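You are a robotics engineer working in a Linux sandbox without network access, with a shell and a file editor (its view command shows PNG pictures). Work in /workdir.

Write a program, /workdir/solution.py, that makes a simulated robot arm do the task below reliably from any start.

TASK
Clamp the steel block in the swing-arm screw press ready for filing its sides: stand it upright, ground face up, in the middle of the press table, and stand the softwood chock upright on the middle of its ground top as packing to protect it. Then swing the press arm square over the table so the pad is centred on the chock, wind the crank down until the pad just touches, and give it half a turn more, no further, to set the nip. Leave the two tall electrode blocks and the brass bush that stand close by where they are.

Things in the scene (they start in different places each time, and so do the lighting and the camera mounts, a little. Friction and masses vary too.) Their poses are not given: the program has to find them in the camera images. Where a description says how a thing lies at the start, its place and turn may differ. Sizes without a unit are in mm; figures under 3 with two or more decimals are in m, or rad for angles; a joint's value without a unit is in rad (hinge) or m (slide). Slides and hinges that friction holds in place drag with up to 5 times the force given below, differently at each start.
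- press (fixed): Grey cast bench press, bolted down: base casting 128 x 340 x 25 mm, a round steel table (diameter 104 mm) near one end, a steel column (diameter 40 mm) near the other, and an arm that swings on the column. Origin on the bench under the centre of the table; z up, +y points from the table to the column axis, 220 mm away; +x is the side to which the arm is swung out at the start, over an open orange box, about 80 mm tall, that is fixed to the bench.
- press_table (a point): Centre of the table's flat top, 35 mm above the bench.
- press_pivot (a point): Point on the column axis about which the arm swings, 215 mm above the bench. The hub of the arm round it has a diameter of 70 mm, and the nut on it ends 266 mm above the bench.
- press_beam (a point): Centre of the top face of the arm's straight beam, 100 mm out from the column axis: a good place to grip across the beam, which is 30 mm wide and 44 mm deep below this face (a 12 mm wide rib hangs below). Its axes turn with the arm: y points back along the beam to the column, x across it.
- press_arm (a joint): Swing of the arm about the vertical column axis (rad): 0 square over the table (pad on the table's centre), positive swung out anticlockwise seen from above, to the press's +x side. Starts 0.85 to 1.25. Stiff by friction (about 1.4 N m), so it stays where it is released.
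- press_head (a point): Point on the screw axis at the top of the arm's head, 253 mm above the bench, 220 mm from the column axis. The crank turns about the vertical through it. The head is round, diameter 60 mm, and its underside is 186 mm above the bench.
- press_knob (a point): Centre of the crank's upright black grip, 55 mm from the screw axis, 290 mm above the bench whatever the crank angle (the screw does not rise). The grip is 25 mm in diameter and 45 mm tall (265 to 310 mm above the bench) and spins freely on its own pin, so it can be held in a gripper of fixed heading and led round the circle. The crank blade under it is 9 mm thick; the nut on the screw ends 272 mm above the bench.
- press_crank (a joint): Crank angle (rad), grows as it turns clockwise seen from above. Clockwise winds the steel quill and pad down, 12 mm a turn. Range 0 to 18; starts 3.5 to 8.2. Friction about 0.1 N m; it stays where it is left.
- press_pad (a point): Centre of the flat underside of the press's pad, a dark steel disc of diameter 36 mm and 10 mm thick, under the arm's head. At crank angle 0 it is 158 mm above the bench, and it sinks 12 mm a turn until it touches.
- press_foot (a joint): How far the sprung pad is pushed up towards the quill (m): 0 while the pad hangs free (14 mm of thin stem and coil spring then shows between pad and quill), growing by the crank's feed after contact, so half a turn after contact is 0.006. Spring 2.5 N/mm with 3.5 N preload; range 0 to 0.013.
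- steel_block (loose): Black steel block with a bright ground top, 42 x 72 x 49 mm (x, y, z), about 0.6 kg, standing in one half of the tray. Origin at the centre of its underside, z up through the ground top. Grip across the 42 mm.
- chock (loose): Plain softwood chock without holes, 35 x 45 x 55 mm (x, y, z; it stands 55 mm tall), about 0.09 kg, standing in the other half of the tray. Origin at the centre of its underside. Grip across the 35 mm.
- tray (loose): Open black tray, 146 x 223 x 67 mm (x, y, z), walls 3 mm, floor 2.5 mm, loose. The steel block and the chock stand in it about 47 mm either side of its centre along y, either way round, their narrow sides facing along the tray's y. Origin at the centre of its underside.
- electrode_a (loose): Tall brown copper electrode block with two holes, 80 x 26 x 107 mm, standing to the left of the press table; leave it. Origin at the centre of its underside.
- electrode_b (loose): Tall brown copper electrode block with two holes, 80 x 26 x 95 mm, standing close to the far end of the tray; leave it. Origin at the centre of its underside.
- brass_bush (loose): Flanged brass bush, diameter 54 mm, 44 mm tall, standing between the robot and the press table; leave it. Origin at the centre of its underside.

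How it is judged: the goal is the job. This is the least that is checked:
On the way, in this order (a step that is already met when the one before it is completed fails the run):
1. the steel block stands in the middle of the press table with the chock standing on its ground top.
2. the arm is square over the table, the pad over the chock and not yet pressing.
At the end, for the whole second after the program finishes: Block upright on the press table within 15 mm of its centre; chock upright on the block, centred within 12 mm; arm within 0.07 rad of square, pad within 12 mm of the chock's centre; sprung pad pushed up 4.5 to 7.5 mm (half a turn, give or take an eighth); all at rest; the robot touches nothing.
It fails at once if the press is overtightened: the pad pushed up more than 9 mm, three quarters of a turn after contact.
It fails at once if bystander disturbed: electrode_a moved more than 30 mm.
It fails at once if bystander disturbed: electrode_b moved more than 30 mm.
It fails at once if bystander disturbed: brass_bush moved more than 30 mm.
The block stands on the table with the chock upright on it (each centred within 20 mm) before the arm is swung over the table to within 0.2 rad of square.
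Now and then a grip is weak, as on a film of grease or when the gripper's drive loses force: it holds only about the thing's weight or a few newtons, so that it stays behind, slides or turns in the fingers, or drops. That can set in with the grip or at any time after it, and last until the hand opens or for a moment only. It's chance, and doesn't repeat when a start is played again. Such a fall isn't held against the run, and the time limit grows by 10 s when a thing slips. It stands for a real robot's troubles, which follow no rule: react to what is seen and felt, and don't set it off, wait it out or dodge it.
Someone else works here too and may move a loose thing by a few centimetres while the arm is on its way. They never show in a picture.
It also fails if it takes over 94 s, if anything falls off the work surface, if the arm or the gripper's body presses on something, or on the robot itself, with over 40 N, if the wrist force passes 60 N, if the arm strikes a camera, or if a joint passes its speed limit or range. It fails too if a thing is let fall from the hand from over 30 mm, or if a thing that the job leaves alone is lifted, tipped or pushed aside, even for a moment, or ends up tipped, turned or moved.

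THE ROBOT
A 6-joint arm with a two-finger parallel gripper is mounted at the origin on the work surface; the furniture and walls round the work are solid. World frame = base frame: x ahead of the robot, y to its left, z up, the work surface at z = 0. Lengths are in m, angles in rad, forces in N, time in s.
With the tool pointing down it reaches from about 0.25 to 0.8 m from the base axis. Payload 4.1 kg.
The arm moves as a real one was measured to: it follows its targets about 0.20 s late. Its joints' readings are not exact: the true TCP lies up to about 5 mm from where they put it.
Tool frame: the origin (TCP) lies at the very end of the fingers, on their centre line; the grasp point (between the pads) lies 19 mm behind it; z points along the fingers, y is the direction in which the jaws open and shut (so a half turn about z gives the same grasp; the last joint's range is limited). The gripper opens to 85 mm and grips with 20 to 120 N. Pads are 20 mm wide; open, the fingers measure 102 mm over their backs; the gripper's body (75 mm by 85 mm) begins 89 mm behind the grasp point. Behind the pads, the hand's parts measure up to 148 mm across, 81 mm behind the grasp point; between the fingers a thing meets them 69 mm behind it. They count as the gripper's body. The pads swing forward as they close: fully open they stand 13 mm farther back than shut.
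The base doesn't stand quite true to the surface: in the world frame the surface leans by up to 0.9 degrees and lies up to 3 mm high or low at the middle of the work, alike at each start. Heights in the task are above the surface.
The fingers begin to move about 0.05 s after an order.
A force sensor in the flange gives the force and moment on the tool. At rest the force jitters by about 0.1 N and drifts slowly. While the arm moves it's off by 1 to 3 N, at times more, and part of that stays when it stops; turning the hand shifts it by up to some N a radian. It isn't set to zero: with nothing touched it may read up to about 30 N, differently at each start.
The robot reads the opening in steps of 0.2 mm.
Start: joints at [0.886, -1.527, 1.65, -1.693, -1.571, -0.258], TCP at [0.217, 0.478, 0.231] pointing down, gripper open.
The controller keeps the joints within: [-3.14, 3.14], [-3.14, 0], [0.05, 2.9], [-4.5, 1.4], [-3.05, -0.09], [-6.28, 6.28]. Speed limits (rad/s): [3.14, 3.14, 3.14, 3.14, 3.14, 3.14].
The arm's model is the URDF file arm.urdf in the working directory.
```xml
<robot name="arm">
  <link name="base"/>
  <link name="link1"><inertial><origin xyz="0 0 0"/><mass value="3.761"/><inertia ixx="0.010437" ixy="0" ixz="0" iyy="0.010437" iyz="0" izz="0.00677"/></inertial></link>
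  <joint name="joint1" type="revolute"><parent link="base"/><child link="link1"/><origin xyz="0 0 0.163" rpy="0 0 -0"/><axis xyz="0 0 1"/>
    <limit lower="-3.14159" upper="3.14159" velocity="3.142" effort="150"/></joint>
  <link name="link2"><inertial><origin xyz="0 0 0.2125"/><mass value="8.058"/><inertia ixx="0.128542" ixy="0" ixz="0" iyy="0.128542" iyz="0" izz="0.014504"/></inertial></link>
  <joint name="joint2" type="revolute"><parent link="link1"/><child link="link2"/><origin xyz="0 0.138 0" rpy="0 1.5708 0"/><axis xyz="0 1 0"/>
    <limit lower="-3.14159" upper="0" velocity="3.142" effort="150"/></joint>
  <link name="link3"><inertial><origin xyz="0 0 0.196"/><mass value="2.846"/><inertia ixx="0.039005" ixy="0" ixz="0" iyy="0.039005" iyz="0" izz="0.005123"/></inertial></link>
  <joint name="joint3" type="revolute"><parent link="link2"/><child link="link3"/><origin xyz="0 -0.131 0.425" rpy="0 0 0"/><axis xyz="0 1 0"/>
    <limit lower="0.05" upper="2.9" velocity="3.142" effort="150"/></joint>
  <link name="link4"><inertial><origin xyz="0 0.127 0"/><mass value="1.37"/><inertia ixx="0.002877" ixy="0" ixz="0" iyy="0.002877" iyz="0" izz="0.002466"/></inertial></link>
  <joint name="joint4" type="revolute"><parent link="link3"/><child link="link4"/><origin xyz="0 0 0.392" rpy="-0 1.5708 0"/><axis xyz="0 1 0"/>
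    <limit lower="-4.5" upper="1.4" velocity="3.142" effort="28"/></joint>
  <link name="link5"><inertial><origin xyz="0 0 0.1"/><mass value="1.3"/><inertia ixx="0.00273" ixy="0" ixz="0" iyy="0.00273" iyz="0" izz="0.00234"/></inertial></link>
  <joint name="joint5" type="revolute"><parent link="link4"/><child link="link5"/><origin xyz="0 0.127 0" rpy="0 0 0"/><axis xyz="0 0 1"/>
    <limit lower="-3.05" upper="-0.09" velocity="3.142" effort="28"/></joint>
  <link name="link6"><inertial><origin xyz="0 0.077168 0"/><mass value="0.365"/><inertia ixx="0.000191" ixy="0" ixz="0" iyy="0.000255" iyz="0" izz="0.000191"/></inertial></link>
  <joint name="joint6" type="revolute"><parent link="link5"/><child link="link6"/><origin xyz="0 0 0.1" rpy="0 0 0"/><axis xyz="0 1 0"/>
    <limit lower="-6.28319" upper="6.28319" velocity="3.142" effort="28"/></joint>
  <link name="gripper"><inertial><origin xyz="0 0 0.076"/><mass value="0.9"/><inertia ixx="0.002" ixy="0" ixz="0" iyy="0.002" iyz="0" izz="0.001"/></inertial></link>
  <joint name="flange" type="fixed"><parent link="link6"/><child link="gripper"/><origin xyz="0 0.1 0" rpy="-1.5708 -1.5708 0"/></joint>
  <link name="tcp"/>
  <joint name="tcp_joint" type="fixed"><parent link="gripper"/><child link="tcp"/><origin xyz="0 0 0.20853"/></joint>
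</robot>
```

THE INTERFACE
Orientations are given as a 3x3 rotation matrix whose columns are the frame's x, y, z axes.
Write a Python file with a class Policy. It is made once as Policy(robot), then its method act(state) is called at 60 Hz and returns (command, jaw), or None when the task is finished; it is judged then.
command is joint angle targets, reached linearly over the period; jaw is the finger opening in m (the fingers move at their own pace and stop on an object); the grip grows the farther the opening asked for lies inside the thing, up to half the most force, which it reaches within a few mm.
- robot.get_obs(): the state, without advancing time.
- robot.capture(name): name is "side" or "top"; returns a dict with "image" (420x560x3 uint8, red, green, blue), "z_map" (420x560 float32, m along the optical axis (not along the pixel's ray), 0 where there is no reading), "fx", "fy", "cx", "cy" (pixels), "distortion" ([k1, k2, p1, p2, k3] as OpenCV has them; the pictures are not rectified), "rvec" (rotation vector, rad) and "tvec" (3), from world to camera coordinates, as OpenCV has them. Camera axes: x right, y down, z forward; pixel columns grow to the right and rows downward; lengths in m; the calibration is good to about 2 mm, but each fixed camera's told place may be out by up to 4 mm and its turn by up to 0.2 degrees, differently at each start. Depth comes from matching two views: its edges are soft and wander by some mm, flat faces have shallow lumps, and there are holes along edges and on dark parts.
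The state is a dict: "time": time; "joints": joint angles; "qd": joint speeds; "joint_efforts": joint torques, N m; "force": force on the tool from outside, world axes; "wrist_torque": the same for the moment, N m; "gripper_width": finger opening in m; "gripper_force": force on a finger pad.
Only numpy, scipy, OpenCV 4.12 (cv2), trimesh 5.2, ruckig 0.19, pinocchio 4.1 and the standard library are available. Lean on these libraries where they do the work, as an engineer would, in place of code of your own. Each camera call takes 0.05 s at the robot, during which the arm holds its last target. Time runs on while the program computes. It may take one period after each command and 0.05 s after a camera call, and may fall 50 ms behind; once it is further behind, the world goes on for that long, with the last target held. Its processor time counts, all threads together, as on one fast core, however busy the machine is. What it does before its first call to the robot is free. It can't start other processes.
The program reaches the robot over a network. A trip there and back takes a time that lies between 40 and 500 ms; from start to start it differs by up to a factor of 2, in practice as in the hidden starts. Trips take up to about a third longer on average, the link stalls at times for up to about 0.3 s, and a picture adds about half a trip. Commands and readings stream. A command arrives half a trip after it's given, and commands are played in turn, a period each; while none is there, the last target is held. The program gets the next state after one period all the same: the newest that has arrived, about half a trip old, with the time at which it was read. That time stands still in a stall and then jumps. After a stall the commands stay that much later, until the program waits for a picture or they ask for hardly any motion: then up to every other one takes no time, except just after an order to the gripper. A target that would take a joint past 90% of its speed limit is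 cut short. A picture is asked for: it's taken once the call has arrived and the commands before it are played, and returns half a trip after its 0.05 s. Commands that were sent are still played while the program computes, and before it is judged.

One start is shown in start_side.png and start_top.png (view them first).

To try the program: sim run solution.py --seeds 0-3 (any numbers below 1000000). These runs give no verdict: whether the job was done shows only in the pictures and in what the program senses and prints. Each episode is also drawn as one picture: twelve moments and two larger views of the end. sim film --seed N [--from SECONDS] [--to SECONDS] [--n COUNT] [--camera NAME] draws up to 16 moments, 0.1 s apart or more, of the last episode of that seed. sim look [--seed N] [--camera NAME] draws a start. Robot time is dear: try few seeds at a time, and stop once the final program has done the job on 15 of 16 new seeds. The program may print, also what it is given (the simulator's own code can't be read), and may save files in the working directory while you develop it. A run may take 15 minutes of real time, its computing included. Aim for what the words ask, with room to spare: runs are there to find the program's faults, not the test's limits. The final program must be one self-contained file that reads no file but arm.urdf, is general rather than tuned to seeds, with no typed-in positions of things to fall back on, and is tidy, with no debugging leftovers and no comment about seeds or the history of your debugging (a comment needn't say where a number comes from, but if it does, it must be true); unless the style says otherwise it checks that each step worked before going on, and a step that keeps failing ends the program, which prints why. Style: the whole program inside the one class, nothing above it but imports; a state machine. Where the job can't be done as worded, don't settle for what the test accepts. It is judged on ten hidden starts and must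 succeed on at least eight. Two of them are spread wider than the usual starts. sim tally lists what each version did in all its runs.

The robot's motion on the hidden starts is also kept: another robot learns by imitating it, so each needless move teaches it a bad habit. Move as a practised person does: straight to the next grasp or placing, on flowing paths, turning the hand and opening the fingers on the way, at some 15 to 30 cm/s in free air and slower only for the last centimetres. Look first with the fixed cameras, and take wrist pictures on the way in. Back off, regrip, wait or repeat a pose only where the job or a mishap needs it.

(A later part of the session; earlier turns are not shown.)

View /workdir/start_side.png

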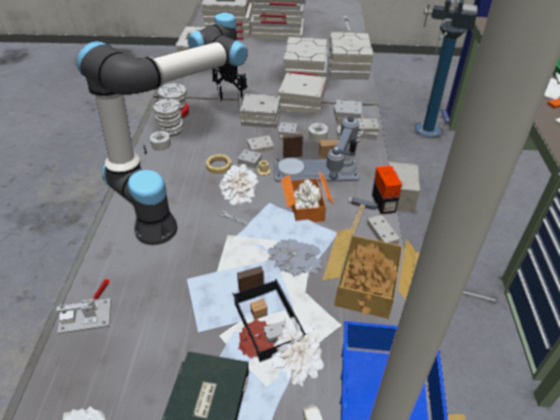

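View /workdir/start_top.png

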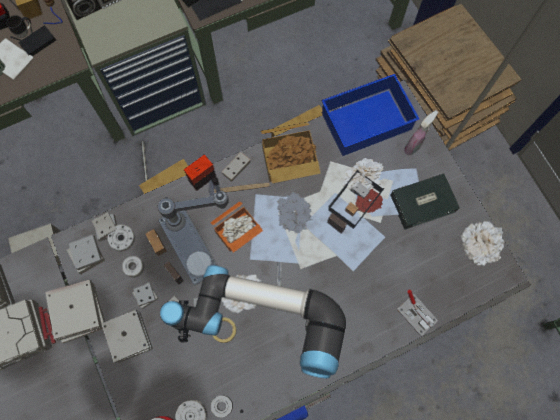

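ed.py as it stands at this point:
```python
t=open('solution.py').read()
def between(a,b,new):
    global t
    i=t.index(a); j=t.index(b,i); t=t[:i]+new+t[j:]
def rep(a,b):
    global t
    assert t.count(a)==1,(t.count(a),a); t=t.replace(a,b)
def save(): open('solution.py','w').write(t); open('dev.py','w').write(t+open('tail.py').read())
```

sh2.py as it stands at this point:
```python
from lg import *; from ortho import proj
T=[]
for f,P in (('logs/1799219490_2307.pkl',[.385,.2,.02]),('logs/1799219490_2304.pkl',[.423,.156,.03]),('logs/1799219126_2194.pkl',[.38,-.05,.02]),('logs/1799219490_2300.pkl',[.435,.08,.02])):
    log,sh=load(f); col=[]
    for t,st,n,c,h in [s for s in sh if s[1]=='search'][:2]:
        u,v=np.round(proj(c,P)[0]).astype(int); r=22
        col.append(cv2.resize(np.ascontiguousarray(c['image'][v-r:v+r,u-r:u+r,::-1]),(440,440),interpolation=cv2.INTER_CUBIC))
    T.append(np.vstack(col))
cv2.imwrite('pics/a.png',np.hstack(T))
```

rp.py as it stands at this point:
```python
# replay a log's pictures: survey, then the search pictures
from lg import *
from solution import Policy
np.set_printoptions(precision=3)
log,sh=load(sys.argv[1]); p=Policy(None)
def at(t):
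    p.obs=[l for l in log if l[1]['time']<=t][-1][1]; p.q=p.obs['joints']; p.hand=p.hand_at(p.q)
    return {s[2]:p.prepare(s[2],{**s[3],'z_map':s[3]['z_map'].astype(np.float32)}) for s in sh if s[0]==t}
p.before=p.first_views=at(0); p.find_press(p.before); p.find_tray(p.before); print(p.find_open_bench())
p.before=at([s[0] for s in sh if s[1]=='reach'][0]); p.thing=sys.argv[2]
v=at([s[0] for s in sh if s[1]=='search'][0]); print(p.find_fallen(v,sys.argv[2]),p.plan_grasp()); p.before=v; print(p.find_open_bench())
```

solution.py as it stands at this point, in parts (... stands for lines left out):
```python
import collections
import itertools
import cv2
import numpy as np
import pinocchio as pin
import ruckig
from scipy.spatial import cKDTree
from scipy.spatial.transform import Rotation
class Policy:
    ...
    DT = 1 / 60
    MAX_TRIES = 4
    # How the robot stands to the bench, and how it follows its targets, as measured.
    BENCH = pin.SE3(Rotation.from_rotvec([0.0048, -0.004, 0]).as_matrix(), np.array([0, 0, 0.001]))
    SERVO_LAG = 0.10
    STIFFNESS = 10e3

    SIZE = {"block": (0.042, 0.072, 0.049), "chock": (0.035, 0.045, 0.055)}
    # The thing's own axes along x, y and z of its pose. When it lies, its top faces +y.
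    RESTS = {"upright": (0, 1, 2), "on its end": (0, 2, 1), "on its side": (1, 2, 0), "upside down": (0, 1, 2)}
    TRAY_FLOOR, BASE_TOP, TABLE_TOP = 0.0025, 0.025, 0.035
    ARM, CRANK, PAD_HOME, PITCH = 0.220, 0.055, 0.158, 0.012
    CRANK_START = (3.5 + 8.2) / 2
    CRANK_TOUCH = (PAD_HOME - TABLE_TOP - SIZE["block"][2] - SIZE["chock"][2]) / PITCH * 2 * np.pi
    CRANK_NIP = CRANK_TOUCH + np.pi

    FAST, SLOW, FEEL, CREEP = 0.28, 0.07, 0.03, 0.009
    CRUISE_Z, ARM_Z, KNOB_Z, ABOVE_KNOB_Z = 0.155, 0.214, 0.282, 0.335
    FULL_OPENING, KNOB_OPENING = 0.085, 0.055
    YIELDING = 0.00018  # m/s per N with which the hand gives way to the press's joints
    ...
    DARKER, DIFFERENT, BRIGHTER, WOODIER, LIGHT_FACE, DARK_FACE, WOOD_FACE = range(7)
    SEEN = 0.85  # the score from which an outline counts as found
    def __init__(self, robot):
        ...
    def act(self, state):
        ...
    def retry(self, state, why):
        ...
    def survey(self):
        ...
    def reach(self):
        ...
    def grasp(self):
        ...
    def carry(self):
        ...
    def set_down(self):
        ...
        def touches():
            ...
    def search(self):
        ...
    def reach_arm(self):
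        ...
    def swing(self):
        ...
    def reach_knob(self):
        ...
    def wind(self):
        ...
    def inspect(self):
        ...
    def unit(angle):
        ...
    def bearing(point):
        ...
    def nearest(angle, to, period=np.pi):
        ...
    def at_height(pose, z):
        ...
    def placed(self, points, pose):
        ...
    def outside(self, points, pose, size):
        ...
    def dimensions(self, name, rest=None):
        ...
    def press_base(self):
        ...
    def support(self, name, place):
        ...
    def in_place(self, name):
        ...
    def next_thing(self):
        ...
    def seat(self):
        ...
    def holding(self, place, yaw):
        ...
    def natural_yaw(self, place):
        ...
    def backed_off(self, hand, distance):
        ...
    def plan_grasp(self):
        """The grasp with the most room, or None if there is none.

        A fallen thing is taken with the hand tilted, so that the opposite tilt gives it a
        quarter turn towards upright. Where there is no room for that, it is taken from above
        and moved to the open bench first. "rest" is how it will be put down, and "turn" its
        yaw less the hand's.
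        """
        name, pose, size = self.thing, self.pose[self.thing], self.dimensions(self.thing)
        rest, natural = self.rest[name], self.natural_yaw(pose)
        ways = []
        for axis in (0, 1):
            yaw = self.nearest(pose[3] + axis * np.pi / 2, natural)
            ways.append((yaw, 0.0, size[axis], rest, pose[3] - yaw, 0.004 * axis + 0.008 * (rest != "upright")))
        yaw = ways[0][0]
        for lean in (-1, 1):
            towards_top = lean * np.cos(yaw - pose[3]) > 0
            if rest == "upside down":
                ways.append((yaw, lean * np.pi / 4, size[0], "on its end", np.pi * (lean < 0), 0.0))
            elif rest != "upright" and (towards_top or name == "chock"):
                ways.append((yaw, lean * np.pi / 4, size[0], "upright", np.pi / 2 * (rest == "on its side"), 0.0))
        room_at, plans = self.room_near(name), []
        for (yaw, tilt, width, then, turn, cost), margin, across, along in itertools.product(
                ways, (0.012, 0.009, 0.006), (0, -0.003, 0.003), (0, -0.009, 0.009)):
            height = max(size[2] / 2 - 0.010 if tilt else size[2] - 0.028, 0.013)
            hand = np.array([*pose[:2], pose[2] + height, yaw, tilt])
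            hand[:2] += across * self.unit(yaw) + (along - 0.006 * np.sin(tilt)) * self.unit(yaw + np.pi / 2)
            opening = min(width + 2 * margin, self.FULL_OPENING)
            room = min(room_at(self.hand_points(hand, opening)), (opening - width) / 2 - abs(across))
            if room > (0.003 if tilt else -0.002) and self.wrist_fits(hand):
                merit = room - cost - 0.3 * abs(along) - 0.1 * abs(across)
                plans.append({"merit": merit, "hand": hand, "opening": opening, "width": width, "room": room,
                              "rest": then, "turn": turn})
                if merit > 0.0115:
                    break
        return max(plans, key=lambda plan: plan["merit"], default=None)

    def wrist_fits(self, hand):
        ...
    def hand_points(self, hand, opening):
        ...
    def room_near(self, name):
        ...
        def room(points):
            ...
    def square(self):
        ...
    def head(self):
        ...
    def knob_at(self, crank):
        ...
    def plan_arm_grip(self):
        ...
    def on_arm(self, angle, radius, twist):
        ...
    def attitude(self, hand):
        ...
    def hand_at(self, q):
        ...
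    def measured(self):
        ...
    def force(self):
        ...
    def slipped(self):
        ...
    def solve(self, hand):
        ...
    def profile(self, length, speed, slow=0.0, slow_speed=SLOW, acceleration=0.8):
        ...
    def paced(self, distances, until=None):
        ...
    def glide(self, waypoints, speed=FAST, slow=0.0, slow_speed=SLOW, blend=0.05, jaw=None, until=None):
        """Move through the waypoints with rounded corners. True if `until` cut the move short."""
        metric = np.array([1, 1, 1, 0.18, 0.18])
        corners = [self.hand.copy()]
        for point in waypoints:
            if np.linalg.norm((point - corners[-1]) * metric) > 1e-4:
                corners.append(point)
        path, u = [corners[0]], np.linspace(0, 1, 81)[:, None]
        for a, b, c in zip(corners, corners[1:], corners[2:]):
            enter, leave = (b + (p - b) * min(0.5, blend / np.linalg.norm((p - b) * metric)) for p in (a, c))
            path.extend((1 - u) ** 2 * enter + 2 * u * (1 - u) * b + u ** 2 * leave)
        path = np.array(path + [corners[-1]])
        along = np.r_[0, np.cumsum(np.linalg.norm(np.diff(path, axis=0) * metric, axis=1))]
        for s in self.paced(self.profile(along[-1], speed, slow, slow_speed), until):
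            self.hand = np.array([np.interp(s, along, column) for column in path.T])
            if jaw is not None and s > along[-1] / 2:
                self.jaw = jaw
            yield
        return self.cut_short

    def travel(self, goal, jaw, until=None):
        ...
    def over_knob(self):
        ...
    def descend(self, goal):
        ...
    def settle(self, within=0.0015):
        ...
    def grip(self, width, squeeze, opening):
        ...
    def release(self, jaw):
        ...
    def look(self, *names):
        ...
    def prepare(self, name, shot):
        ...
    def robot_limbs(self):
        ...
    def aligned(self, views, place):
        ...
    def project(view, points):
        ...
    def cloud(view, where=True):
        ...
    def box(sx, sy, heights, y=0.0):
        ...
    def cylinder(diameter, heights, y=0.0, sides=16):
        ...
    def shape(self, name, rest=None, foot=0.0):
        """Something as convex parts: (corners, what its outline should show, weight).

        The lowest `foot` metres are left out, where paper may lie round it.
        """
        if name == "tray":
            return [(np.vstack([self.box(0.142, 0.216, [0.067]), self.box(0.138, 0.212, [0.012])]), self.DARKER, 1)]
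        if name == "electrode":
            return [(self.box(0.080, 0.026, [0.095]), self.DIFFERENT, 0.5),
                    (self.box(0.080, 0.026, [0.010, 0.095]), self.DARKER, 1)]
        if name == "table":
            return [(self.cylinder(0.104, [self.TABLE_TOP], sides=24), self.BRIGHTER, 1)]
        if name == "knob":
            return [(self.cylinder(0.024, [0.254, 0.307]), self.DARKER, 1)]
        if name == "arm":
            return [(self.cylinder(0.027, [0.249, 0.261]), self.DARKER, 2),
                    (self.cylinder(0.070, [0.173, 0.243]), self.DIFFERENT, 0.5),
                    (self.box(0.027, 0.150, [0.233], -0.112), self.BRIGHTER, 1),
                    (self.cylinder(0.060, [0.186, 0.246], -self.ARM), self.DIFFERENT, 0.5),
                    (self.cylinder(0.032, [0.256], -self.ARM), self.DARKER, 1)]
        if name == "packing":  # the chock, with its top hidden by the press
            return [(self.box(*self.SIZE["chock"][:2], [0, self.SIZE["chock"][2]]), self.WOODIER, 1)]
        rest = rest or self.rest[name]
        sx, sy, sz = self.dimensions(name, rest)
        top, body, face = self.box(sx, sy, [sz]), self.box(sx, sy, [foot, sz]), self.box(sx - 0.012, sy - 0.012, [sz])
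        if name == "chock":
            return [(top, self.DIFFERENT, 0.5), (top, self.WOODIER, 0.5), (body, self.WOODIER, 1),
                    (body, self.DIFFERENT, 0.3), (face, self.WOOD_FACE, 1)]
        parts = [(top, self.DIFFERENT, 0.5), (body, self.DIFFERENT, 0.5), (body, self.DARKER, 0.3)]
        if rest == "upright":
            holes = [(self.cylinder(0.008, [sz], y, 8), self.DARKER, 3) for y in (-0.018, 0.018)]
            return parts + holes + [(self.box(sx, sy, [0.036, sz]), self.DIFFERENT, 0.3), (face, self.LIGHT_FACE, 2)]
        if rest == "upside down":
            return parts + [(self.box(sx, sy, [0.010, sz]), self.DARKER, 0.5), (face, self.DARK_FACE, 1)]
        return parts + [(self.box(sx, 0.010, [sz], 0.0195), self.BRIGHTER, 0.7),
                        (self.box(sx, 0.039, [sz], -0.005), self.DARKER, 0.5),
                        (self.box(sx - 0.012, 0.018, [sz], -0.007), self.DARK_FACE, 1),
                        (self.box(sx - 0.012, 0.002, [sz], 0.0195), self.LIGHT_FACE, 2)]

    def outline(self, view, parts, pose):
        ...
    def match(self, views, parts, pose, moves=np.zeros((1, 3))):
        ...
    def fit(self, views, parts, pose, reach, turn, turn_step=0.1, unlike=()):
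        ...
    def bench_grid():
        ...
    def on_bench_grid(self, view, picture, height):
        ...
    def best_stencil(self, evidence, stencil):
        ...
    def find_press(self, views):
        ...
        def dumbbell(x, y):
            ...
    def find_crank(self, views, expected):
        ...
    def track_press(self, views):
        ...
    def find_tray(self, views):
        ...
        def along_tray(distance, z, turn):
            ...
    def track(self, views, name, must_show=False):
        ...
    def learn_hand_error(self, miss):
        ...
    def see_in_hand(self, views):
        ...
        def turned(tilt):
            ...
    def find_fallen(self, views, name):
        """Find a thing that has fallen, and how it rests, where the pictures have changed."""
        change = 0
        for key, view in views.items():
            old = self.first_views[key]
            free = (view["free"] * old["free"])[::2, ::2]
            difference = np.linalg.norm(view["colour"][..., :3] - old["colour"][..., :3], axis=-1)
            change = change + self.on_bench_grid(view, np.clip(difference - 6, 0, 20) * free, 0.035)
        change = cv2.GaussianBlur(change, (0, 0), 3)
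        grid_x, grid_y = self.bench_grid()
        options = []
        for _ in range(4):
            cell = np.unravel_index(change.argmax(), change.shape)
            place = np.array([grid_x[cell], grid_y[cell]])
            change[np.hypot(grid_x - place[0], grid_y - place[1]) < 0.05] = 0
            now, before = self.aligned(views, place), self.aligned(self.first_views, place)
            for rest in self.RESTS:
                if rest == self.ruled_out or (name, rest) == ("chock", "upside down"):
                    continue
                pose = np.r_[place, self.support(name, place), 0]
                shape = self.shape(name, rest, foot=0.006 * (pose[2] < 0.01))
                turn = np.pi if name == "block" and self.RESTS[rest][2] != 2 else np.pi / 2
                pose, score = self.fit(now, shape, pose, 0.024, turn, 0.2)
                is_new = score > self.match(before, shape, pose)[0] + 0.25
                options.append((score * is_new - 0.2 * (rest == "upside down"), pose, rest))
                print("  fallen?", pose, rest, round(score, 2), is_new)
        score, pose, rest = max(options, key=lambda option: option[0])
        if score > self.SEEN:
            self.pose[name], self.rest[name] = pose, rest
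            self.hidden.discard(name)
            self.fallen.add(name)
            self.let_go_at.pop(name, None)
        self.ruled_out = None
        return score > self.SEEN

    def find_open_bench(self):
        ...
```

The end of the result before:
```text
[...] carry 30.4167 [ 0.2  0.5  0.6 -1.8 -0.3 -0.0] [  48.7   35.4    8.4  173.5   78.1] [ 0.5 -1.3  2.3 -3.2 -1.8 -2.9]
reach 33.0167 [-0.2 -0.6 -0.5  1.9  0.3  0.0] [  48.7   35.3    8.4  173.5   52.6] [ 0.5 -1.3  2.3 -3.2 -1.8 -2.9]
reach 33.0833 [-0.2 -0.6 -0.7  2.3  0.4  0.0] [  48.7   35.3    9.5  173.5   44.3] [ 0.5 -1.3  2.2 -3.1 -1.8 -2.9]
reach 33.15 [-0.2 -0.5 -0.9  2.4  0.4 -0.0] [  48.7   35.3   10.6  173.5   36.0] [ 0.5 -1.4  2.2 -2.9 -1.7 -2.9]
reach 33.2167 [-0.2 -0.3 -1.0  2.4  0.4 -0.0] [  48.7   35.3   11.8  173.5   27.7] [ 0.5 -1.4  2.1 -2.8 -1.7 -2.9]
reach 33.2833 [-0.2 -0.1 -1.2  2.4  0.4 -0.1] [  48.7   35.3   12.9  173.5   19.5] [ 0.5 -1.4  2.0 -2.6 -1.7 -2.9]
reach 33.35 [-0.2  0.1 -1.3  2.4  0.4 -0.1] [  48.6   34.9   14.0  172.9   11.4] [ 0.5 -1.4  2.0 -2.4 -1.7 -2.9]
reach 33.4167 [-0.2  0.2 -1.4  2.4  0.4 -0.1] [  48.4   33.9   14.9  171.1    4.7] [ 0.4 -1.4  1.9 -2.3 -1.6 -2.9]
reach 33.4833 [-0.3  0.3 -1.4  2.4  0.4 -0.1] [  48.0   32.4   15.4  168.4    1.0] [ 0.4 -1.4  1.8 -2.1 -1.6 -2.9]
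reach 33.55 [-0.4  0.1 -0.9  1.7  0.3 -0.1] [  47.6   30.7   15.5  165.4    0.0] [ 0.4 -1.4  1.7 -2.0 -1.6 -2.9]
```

```bash
cd /workdir; cat > t10.py <<'E'
import sys; sys.argv=['x','logs/1799219490_2307.pkl','block']
exec(open('rp.py').read().split("print(p.find_fallen")[0].rstrip('; '))
V=p.aligned(v,[.38,.2]); sh_=p.shape('block','on its side',0.006)
pose,s=p.fit(V,sh_,[.384,.203,0,-.64],.006,.1,.03); print(pose,s)
for vw in V:
    q,s=p.fit([vw],sh_,pose,.009,0); print(vw['name'],vw['grey'],(q-pose)*1e3,s,[round(float(p.match([vw],[sh_[0],pt],q)[0]),2) for pt in sh_])
print(p.skew)
E
python3 t10.py
```

```text
press [ 0.485  0.349] [-1.666  0.965  5.168] [ 1.900  1.430  1.950  1.240] 0.21914393994017167
tray [ 0.355 -0.337  0.000  1.112] [ 2.250  1.860  1.430 -0.030  0.620  1.470] [-2.500 43.400 95.100] [  1.000 -52.300  93.200] set()
[ 0.360 -0.010  0.000  3.114]
[ 0.385  0.207  0.000 -0.657] 1.17494797706604
top 41.67999267578125 [-0.719  0.049  0.000  0.000] 1.3014984130859375 [1.22, 1.34, 0.98, 1.41, 1.3, 1.22, 1.22]
side 58.31698226928711 [ 2.622  0.125  0.000  0.000] 1.0862823724746704 [1.45, 1.52, 1.16, 1.46, 0.7, 1.45, 1.45]
{(np.float64(0.48538452894721895), np.float64(0.34918971927046505)): {'top': array([-0.001,  0.003]), 'side': array([ 0.001, -0.003])}, (np.float64(0.35513057508895063), np.float64(-0.33656636860523165)): {'top': array([-0.002,  0.003]), 'side': array([ 0.002, -0.003])}}
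```

```bash
cd /workdir; cat > e6.py <<'E'
from ed import *
rep("self.BRIGHTER, 0.7),\n                        (self.box(sx, 0.039, [sz], -0.005), self.DARKER, 0.5),","self.BRIGHTER, 1),\n                        (self.box(sx, 0.039, [0.006, sz], -0.005), self.DARKER, 0.5),")
rep('0.2 * (rest == "upside down")','0.25 * (rest == "upside down")')
rep("[1, 1, 1, 0.18, 0.18]","[1, 1, 1, 0.2, 0.35]")
save()
E
python3 e6.py; for a in "1799219126_2194.pkl block" "1799219490_2307.pkl block" "1799219490_2304.pkl block"; do python3 rp.py logs/$a | grep -E "True" | grep -E " 1\.[0-9]+ True|merit"; echo; done
mk(){ (cat solution.py tail.py; echo "THING='$1'; WHERE=$2"; cat inj.py) > inj_$1.py; }; mk block 0.08; mk chock 0.0;  sim run inj_block.py --seeds 15,17 > r1.txt & sim run inj_chock.py --seeds 13,18 > r2.txt; wait; cat r1.txt r2.txt | grep -vE "False$|fallen.* (0|-0)\.[0-9]+ True|track tray"
```

```text
  fallen? [ 0.379 -0.052  0.000  3.000] on its side 1.72 True
  fallen? [ 0.378 -0.051  0.000  1.444] upside down 1.74 True
True {'merit': np.float64(0.006500000000000006), 'hand': array([ 0.380, -0.048,  0.013, -3.283,  0.785]), 'opening': 0.085, 'width': np.float64(0.072), 'room': np.float64(0.006500000000000006), 'rest': 'upright', 'turn': 1.5707963267948966}

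  fallen? [ 0.392  0.202  0.000 -0.667] on its side 1.15 True
  fallen? [ 0.381  0.199  0.000  0.933] upside down 1.46 True
  fallen? [ 0.387  0.207  0.000 -0.644] on its side 1.44 True
  fallen? [ 0.381  0.200  0.000  0.933] upside down 1.46 True
  fallen? [ 0.418 -0.298  0.003  1.044] upside down 1.11 True
True {'merit': np.float64(3.469446951953614e-18), 'hand': array([ 0.387,  0.207,  0.014, -2.215,  0.000]), 'opening': np.float64(0.07300000000000001), 'width': np.float64(0.049), 'room': np.float64(0.012000000000000004), 'rest': 'on its side', 'turn': np.float64(1.5707963267948966)}

  fallen? [ 0.423  0.156  0.000  1.756] on its end 1.66 True
  fallen? [ 0.425  0.170  0.000  1.756] on its side 1.06 True
  fallen? [ 0.428  0.167  0.000  0.089] upside down 1.11 True
  fallen? [ 0.425  0.173  0.000  1.756] on its side 1.04 True
  fallen? [ 0.429  0.173  0.000  0.133] upside down 1.01 True
True {'merit': np.float64(0.004), 'hand': array([ 0.423,  0.156,  0.044, -1.386,  0.000]), 'opening': np.float64(0.066), 'width': np.float64(0.042), 'room': np.float64(0.012), 'rest': 'on its end', 'turn': np.float64(3.141592653589793)}

seed 15: ran (81.68 s, 7.09 s of it while the program computed)
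  peaks (forces smoothed over 0.04 s; joint_speed as a share of its limit): {'wrist_N': 25.84, 'joint_speed': 0.51}
  printed:
    LOG /workdir/logs/1799219690_2541.pkl
    0.00 survey
    press [0.485 0.349] [-1.666  0.965  5.168] [1.9  1.43 1.95 1.25] 0.21914393994017167
    tray [ 0.355 -0.337  0.     1.112] [ 2.25  1.86  1.43 -0.03  0.62  1.47] [-2.2 43.7 95.1] [  1.  -52.3  93.2] set()
    0.33 reach
    track block 1.3 1.31
    track chock 1.46 1.44
    5.55 grasp
    7.96 carry
    INJECT 10.375
    Trying again: the block has slipped from the fingers.
    10.82 search
      fallen? [ 0.395  0.202  0.    -0.622] on its side 1.19 True
      fallen? [0.383 0.2   0.    0.889] upside down 1.44 True
      fallen? [ 0.387  0.208  0.    -0.689] on its side 1.4 True
      fallen? [0.383 0.2   0.    0.889] upside down 1.44 True
      fallen? [ 0.417 -0.298  0.003  2.622] on its side 1.01 True
      fallen? [ 0.417 -0.299  0.003  1.044] upside down 1.13 True
    12.96 reach
    track block 1.5 1.44
    track chock 1.44 1.53
    20.79 grasp
    23.25 carry
    26.47 set_down
    touch True 7.034841512707866
    27.42 reach
    track block 1.5 0.0
    track chock 1.36 1.35
    30.45 grasp
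    32.82 carry
    in hand [0.175 5.006 0.    0.   ] 1.2369413375854492 -0.3 True .
    37.02 set_down
    touch True 5.306526993743496
    40.12 reach
    placed block [-12.695   3.819] 1.2751880884170532 vs hand [-19.341   4.452]
    track chock 1.36 1.36
    Trying again: the block is not in the middle of the table.
    track block 1.34 1.33
    track chock 1.44 1.36
    47.86 grasp
    50.25 carry
    in hand [4.442 1.285 0.    0.   ] 1.341745376586914 0.0 False .
    52.40 set_down
    touch True 0.9003393044250894
    53.76 reach
    placed block [1.578 2.863] 1.3276164531707764 vs hand [6.036 4.314]
    track chock 1.35 1.35
    57.54 grasp
    60.04 carry
    track block 1.38 1.4
    in hand [0.109 4.309 0.    0.   ] 1.6367428302764893 0.0 False .
    63.86 set_down
    touch True -0.24904027621892866
    65.34 reach_arm
    track press [ 0.961 -0.004  1.31  -0.082]
    placed chock [ 1.952 -0.276] 1.607965111732483 vs hand [1.194 1.782]
    arm grip 0.22 -0.0 0.06
    67.59 swing
    swing give [2.02  1.419] 4.625142523439962 1.0175313551567917
    72.12 reach_knob
    track press [ 0.012  0.012  1.102 -0.022]
    73.29 wind
    wind give [-0.018  0.213]
    79.11 inspect
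    track press [ 0.012  0.012  1.264 -0.022]
    packing [4.921 1.147] [2.111 1.451 0.    0.   ] 0.7729324102401733
    Clamped: arm +0.000 rad from square, crank 0.50 turn past touching.
    79.91 end
seed 17: ran (48.22 s, 3.35 s of it while the program computed)
  peaks (forces smoothed over 0.04 s; joint_speed as a share of its limit): {'wrist_N': 16.36, 'joint_speed': 0.41}
  printed:
    LOG /workdir/logs/1799219691_2542.pkl
    0.00 survey
    press [0.488 0.321] [-1.564  0.95   6.598] [1.29 1.48 1.54 1.29] 0.220328692159777
    tray [ 0.485 -0.316  0.     2.613] [ 2.24  1.69  1.33 -0.08  0.75  1.39] [11.3 46.7 84.3] [ -4.3 -44.7  88.7] set()
    0.33 reach
    track block 1.5 1.49
    track chock 1.4 1.37
    4.75 grasp
    7.09 carry
    INJECT 9.1083
    Trying again: the block has slipped from the fingers.
    9.56 search
      fallen? [0.376 0.107 0.    1.622] upright 1.19 True
      fallen? [0.376 0.107 0.    1.622] upright 1.19 True
    11.75 reach
    track block 1.16 1.18
    track chock 1.32 1.27
    16.52 grasp
    18.93 carry
    in hand [-0.975 -3.407  0.     0.   ] 1.2949986457824707 0.0 False .
    20.95 set_down
    touch True 0.07135782101192617
    22.40 reach
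    placed block [0.39  1.403] 1.1935611963272095 vs hand [-0.598 -0.304]
    track chock 1.4 1.38
    25.83 grasp
    28.18 carry
    track block 1.29 1.32
    in hand [-4.305  0.669  0.     0.   ] 1.6605192422866821 0.0 False .
    31.68 set_down
    touch True 0.16640014489731347
    33.09 reach_arm
    track press [ 0.948 -0.002  1.426  0.018]
    placed chock [ 2.214 -0.584] 1.6414960622787476 vs hand [-2.273 -2.375]
    arm grip 0.168 0.0 0.03
    35.26 swing
    swing give [0.485 0.733] 4.449948501931052 0.7475913483244169
    39.34 reach_knob
    track press [ 0.016  0.014  1.259 -0.022]
    40.61 wind
    wind give [-0.556 -0.236]
    45.77 inspect
    track press [ 0.026  0.024  1.269 -0.032]
    packing [2.154 0.485] [0.271 0.712 0.    0.   ] 0.8696839213371277
    Clamped: arm +0.002 rad from square, crank 0.50 turn past touching.
    46.57 end
seed 15 drawn, picture: /workdir/pics/film_47_15.png
seed 17 drawn, picture: /workdir/pics/film_47_17.png
2 run
seed 13: stopped at 31.07 s: the force at the wrist passed 60 N (31.07 s, 1.89 s of it while the program computed)
  peaks (forces smoothed over 0.04 s; joint_speed as a share of its limit): {'wrist_N': 61.33, 'joint_speed': 0.26}
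  printed:
    LOG /workdir/logs/1799219690_2548.pkl
    0.00 survey
    press [0.451 0.341] [-1.592  1.073  6.098] [1.8  1.58 1.78 1.39] 0.22053025451428002
    tray [ 0.369 -0.244  0.     2.823] [ 2.67  2.45  1.5  -0.07  0.63  1.5 ] [ 9.7 49.4 89.4] [ -9.4 -52.6  93.8] set()
    0.28 reach
    track block 1.52 1.51
    track chock 1.41 1.4
    4.30 grasp
    6.69 carry
    in hand [0.789 4.285 0.    0.   ] 1.3839349746704102 0.0 False .
    9.82 set_down
    touch True 0.3895347927049195
    11.29 reach
    placed block [0.807 4.674] 1.2725045680999756 vs hand [1.552 6.809]
    track chock 1.38 1.37
    14.53 grasp
    17.02 carry
    Trying again: the chock has slipped from the fingers.
    17.66 search
    track chock 1.42 1.38
    17.84 grasp
    20.24 carry
    INJECT 21.9083
    Trying again: the chock has slipped from the fingers.
    22.89 search
      fallen? [0.478 0.152 0.    0.022] on its side 1.17 True
    25.69 reach
    track block 1.32 1.32
    track chock 1.5 1.52
    29.27 grasp
seed 18: ran (60.96 s, 3.22 s of it while the program computed)
  peaks (forces smoothed over 0.04 s; joint_speed as a share of its limit): {'wrist_N': 16.96, 'joint_speed': 0.43}
  printed:
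    LOG /workdir/logs/1799219691_2549.pkl
    0.00 survey
    press [0.456 0.361] [-1.674  1.152  6.788] [1.85 1.49 1.72 1.18] 0.22049607060739543
    tray [ 0.372 -0.237  0.     1.917] [2.88 2.69 1.99 0.24 0.39 1.36] [-7.6 43.8 86.8] [ -8.8 -44.6  84.9] set()
    0.28 reach
    track block 1.16 1.17
    track chock 1.97 1.97
    4.78 grasp
    7.22 carry
    in hand [3.404 6.686 0.    0.   ] 1.4438389539718628 0.0 False .
    10.68 set_down
    touch True 0.503170123266873
    12.04 reach
    placed block [1.138 1.29 ] 1.3848876953125 vs hand [4.183 4.495]
    track chock 1.96 1.97
    15.34 grasp
    17.73 carry
    INJECT 19.3417
    Trying again: the chock has slipped from the fingers.
    19.79 search
      fallen? [0.382 0.225 0.    0.044] upright 1.62 True
      fallen? [0.383 0.227 0.    0.022] on its end 1.93 True
      fallen? [0.382 0.229 0.    0.044] on its side 1.45 True
    21.82 reach
    track block 1.39 1.39
    track chock 2.1 2.11
    26.21 grasp
    28.52 carry
    Trying again: the chock has slipped from the fingers.
    29.32 search
    track chock 1.89 1.61
    30.18 grasp
    33.60 carry
    track block 1.41 1.41
    in hand [ 1.231 21.688  0.     0.   ] 1.344804048538208 0.0 False .
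    37.24 set_down
    touch False -9.392067228471483
    Trying again: the chock is not felt to touch.
    39.54 search
      fallen? [ 0.458  0.367  0.084 -1.644] upright 1.86 True
      fallen? [ 0.455  0.369  0.084 -1.622] on its end 1.41 True
      fallen? [0.46  0.379 0.084 0.   ] on its side 1.12 True
    43.88 reach_arm
    track press [ 1.15  -0.002  1.361 -0.012]
    track chock 1.84 1.86
    arm grip 0.168 0.0 0.03
    47.58 swing
    swing give [-1.619  0.823] 11.155299605716237 1.874090333760328
    52.08 reach_knob
    track press [-0.033 -0.018  1.378  0.098]
    53.39 wind
    wind give [0.858 0.027]
    58.46 inspect
    track press [-0.027 -0.012  1.38  -0.022]
    packing [1.498 2.344] [0.421 0.27  0.    0.   ] 0.8927552700042725
    Clamped: arm -0.015 rad from square, crank 0.50 turn past touching.
    59.24 end
seed 13 drawn, picture: /workdir/pics/film_49_13.png
seed 18 drawn, picture: /workdir/pics/film_49_18.png
2 run
```

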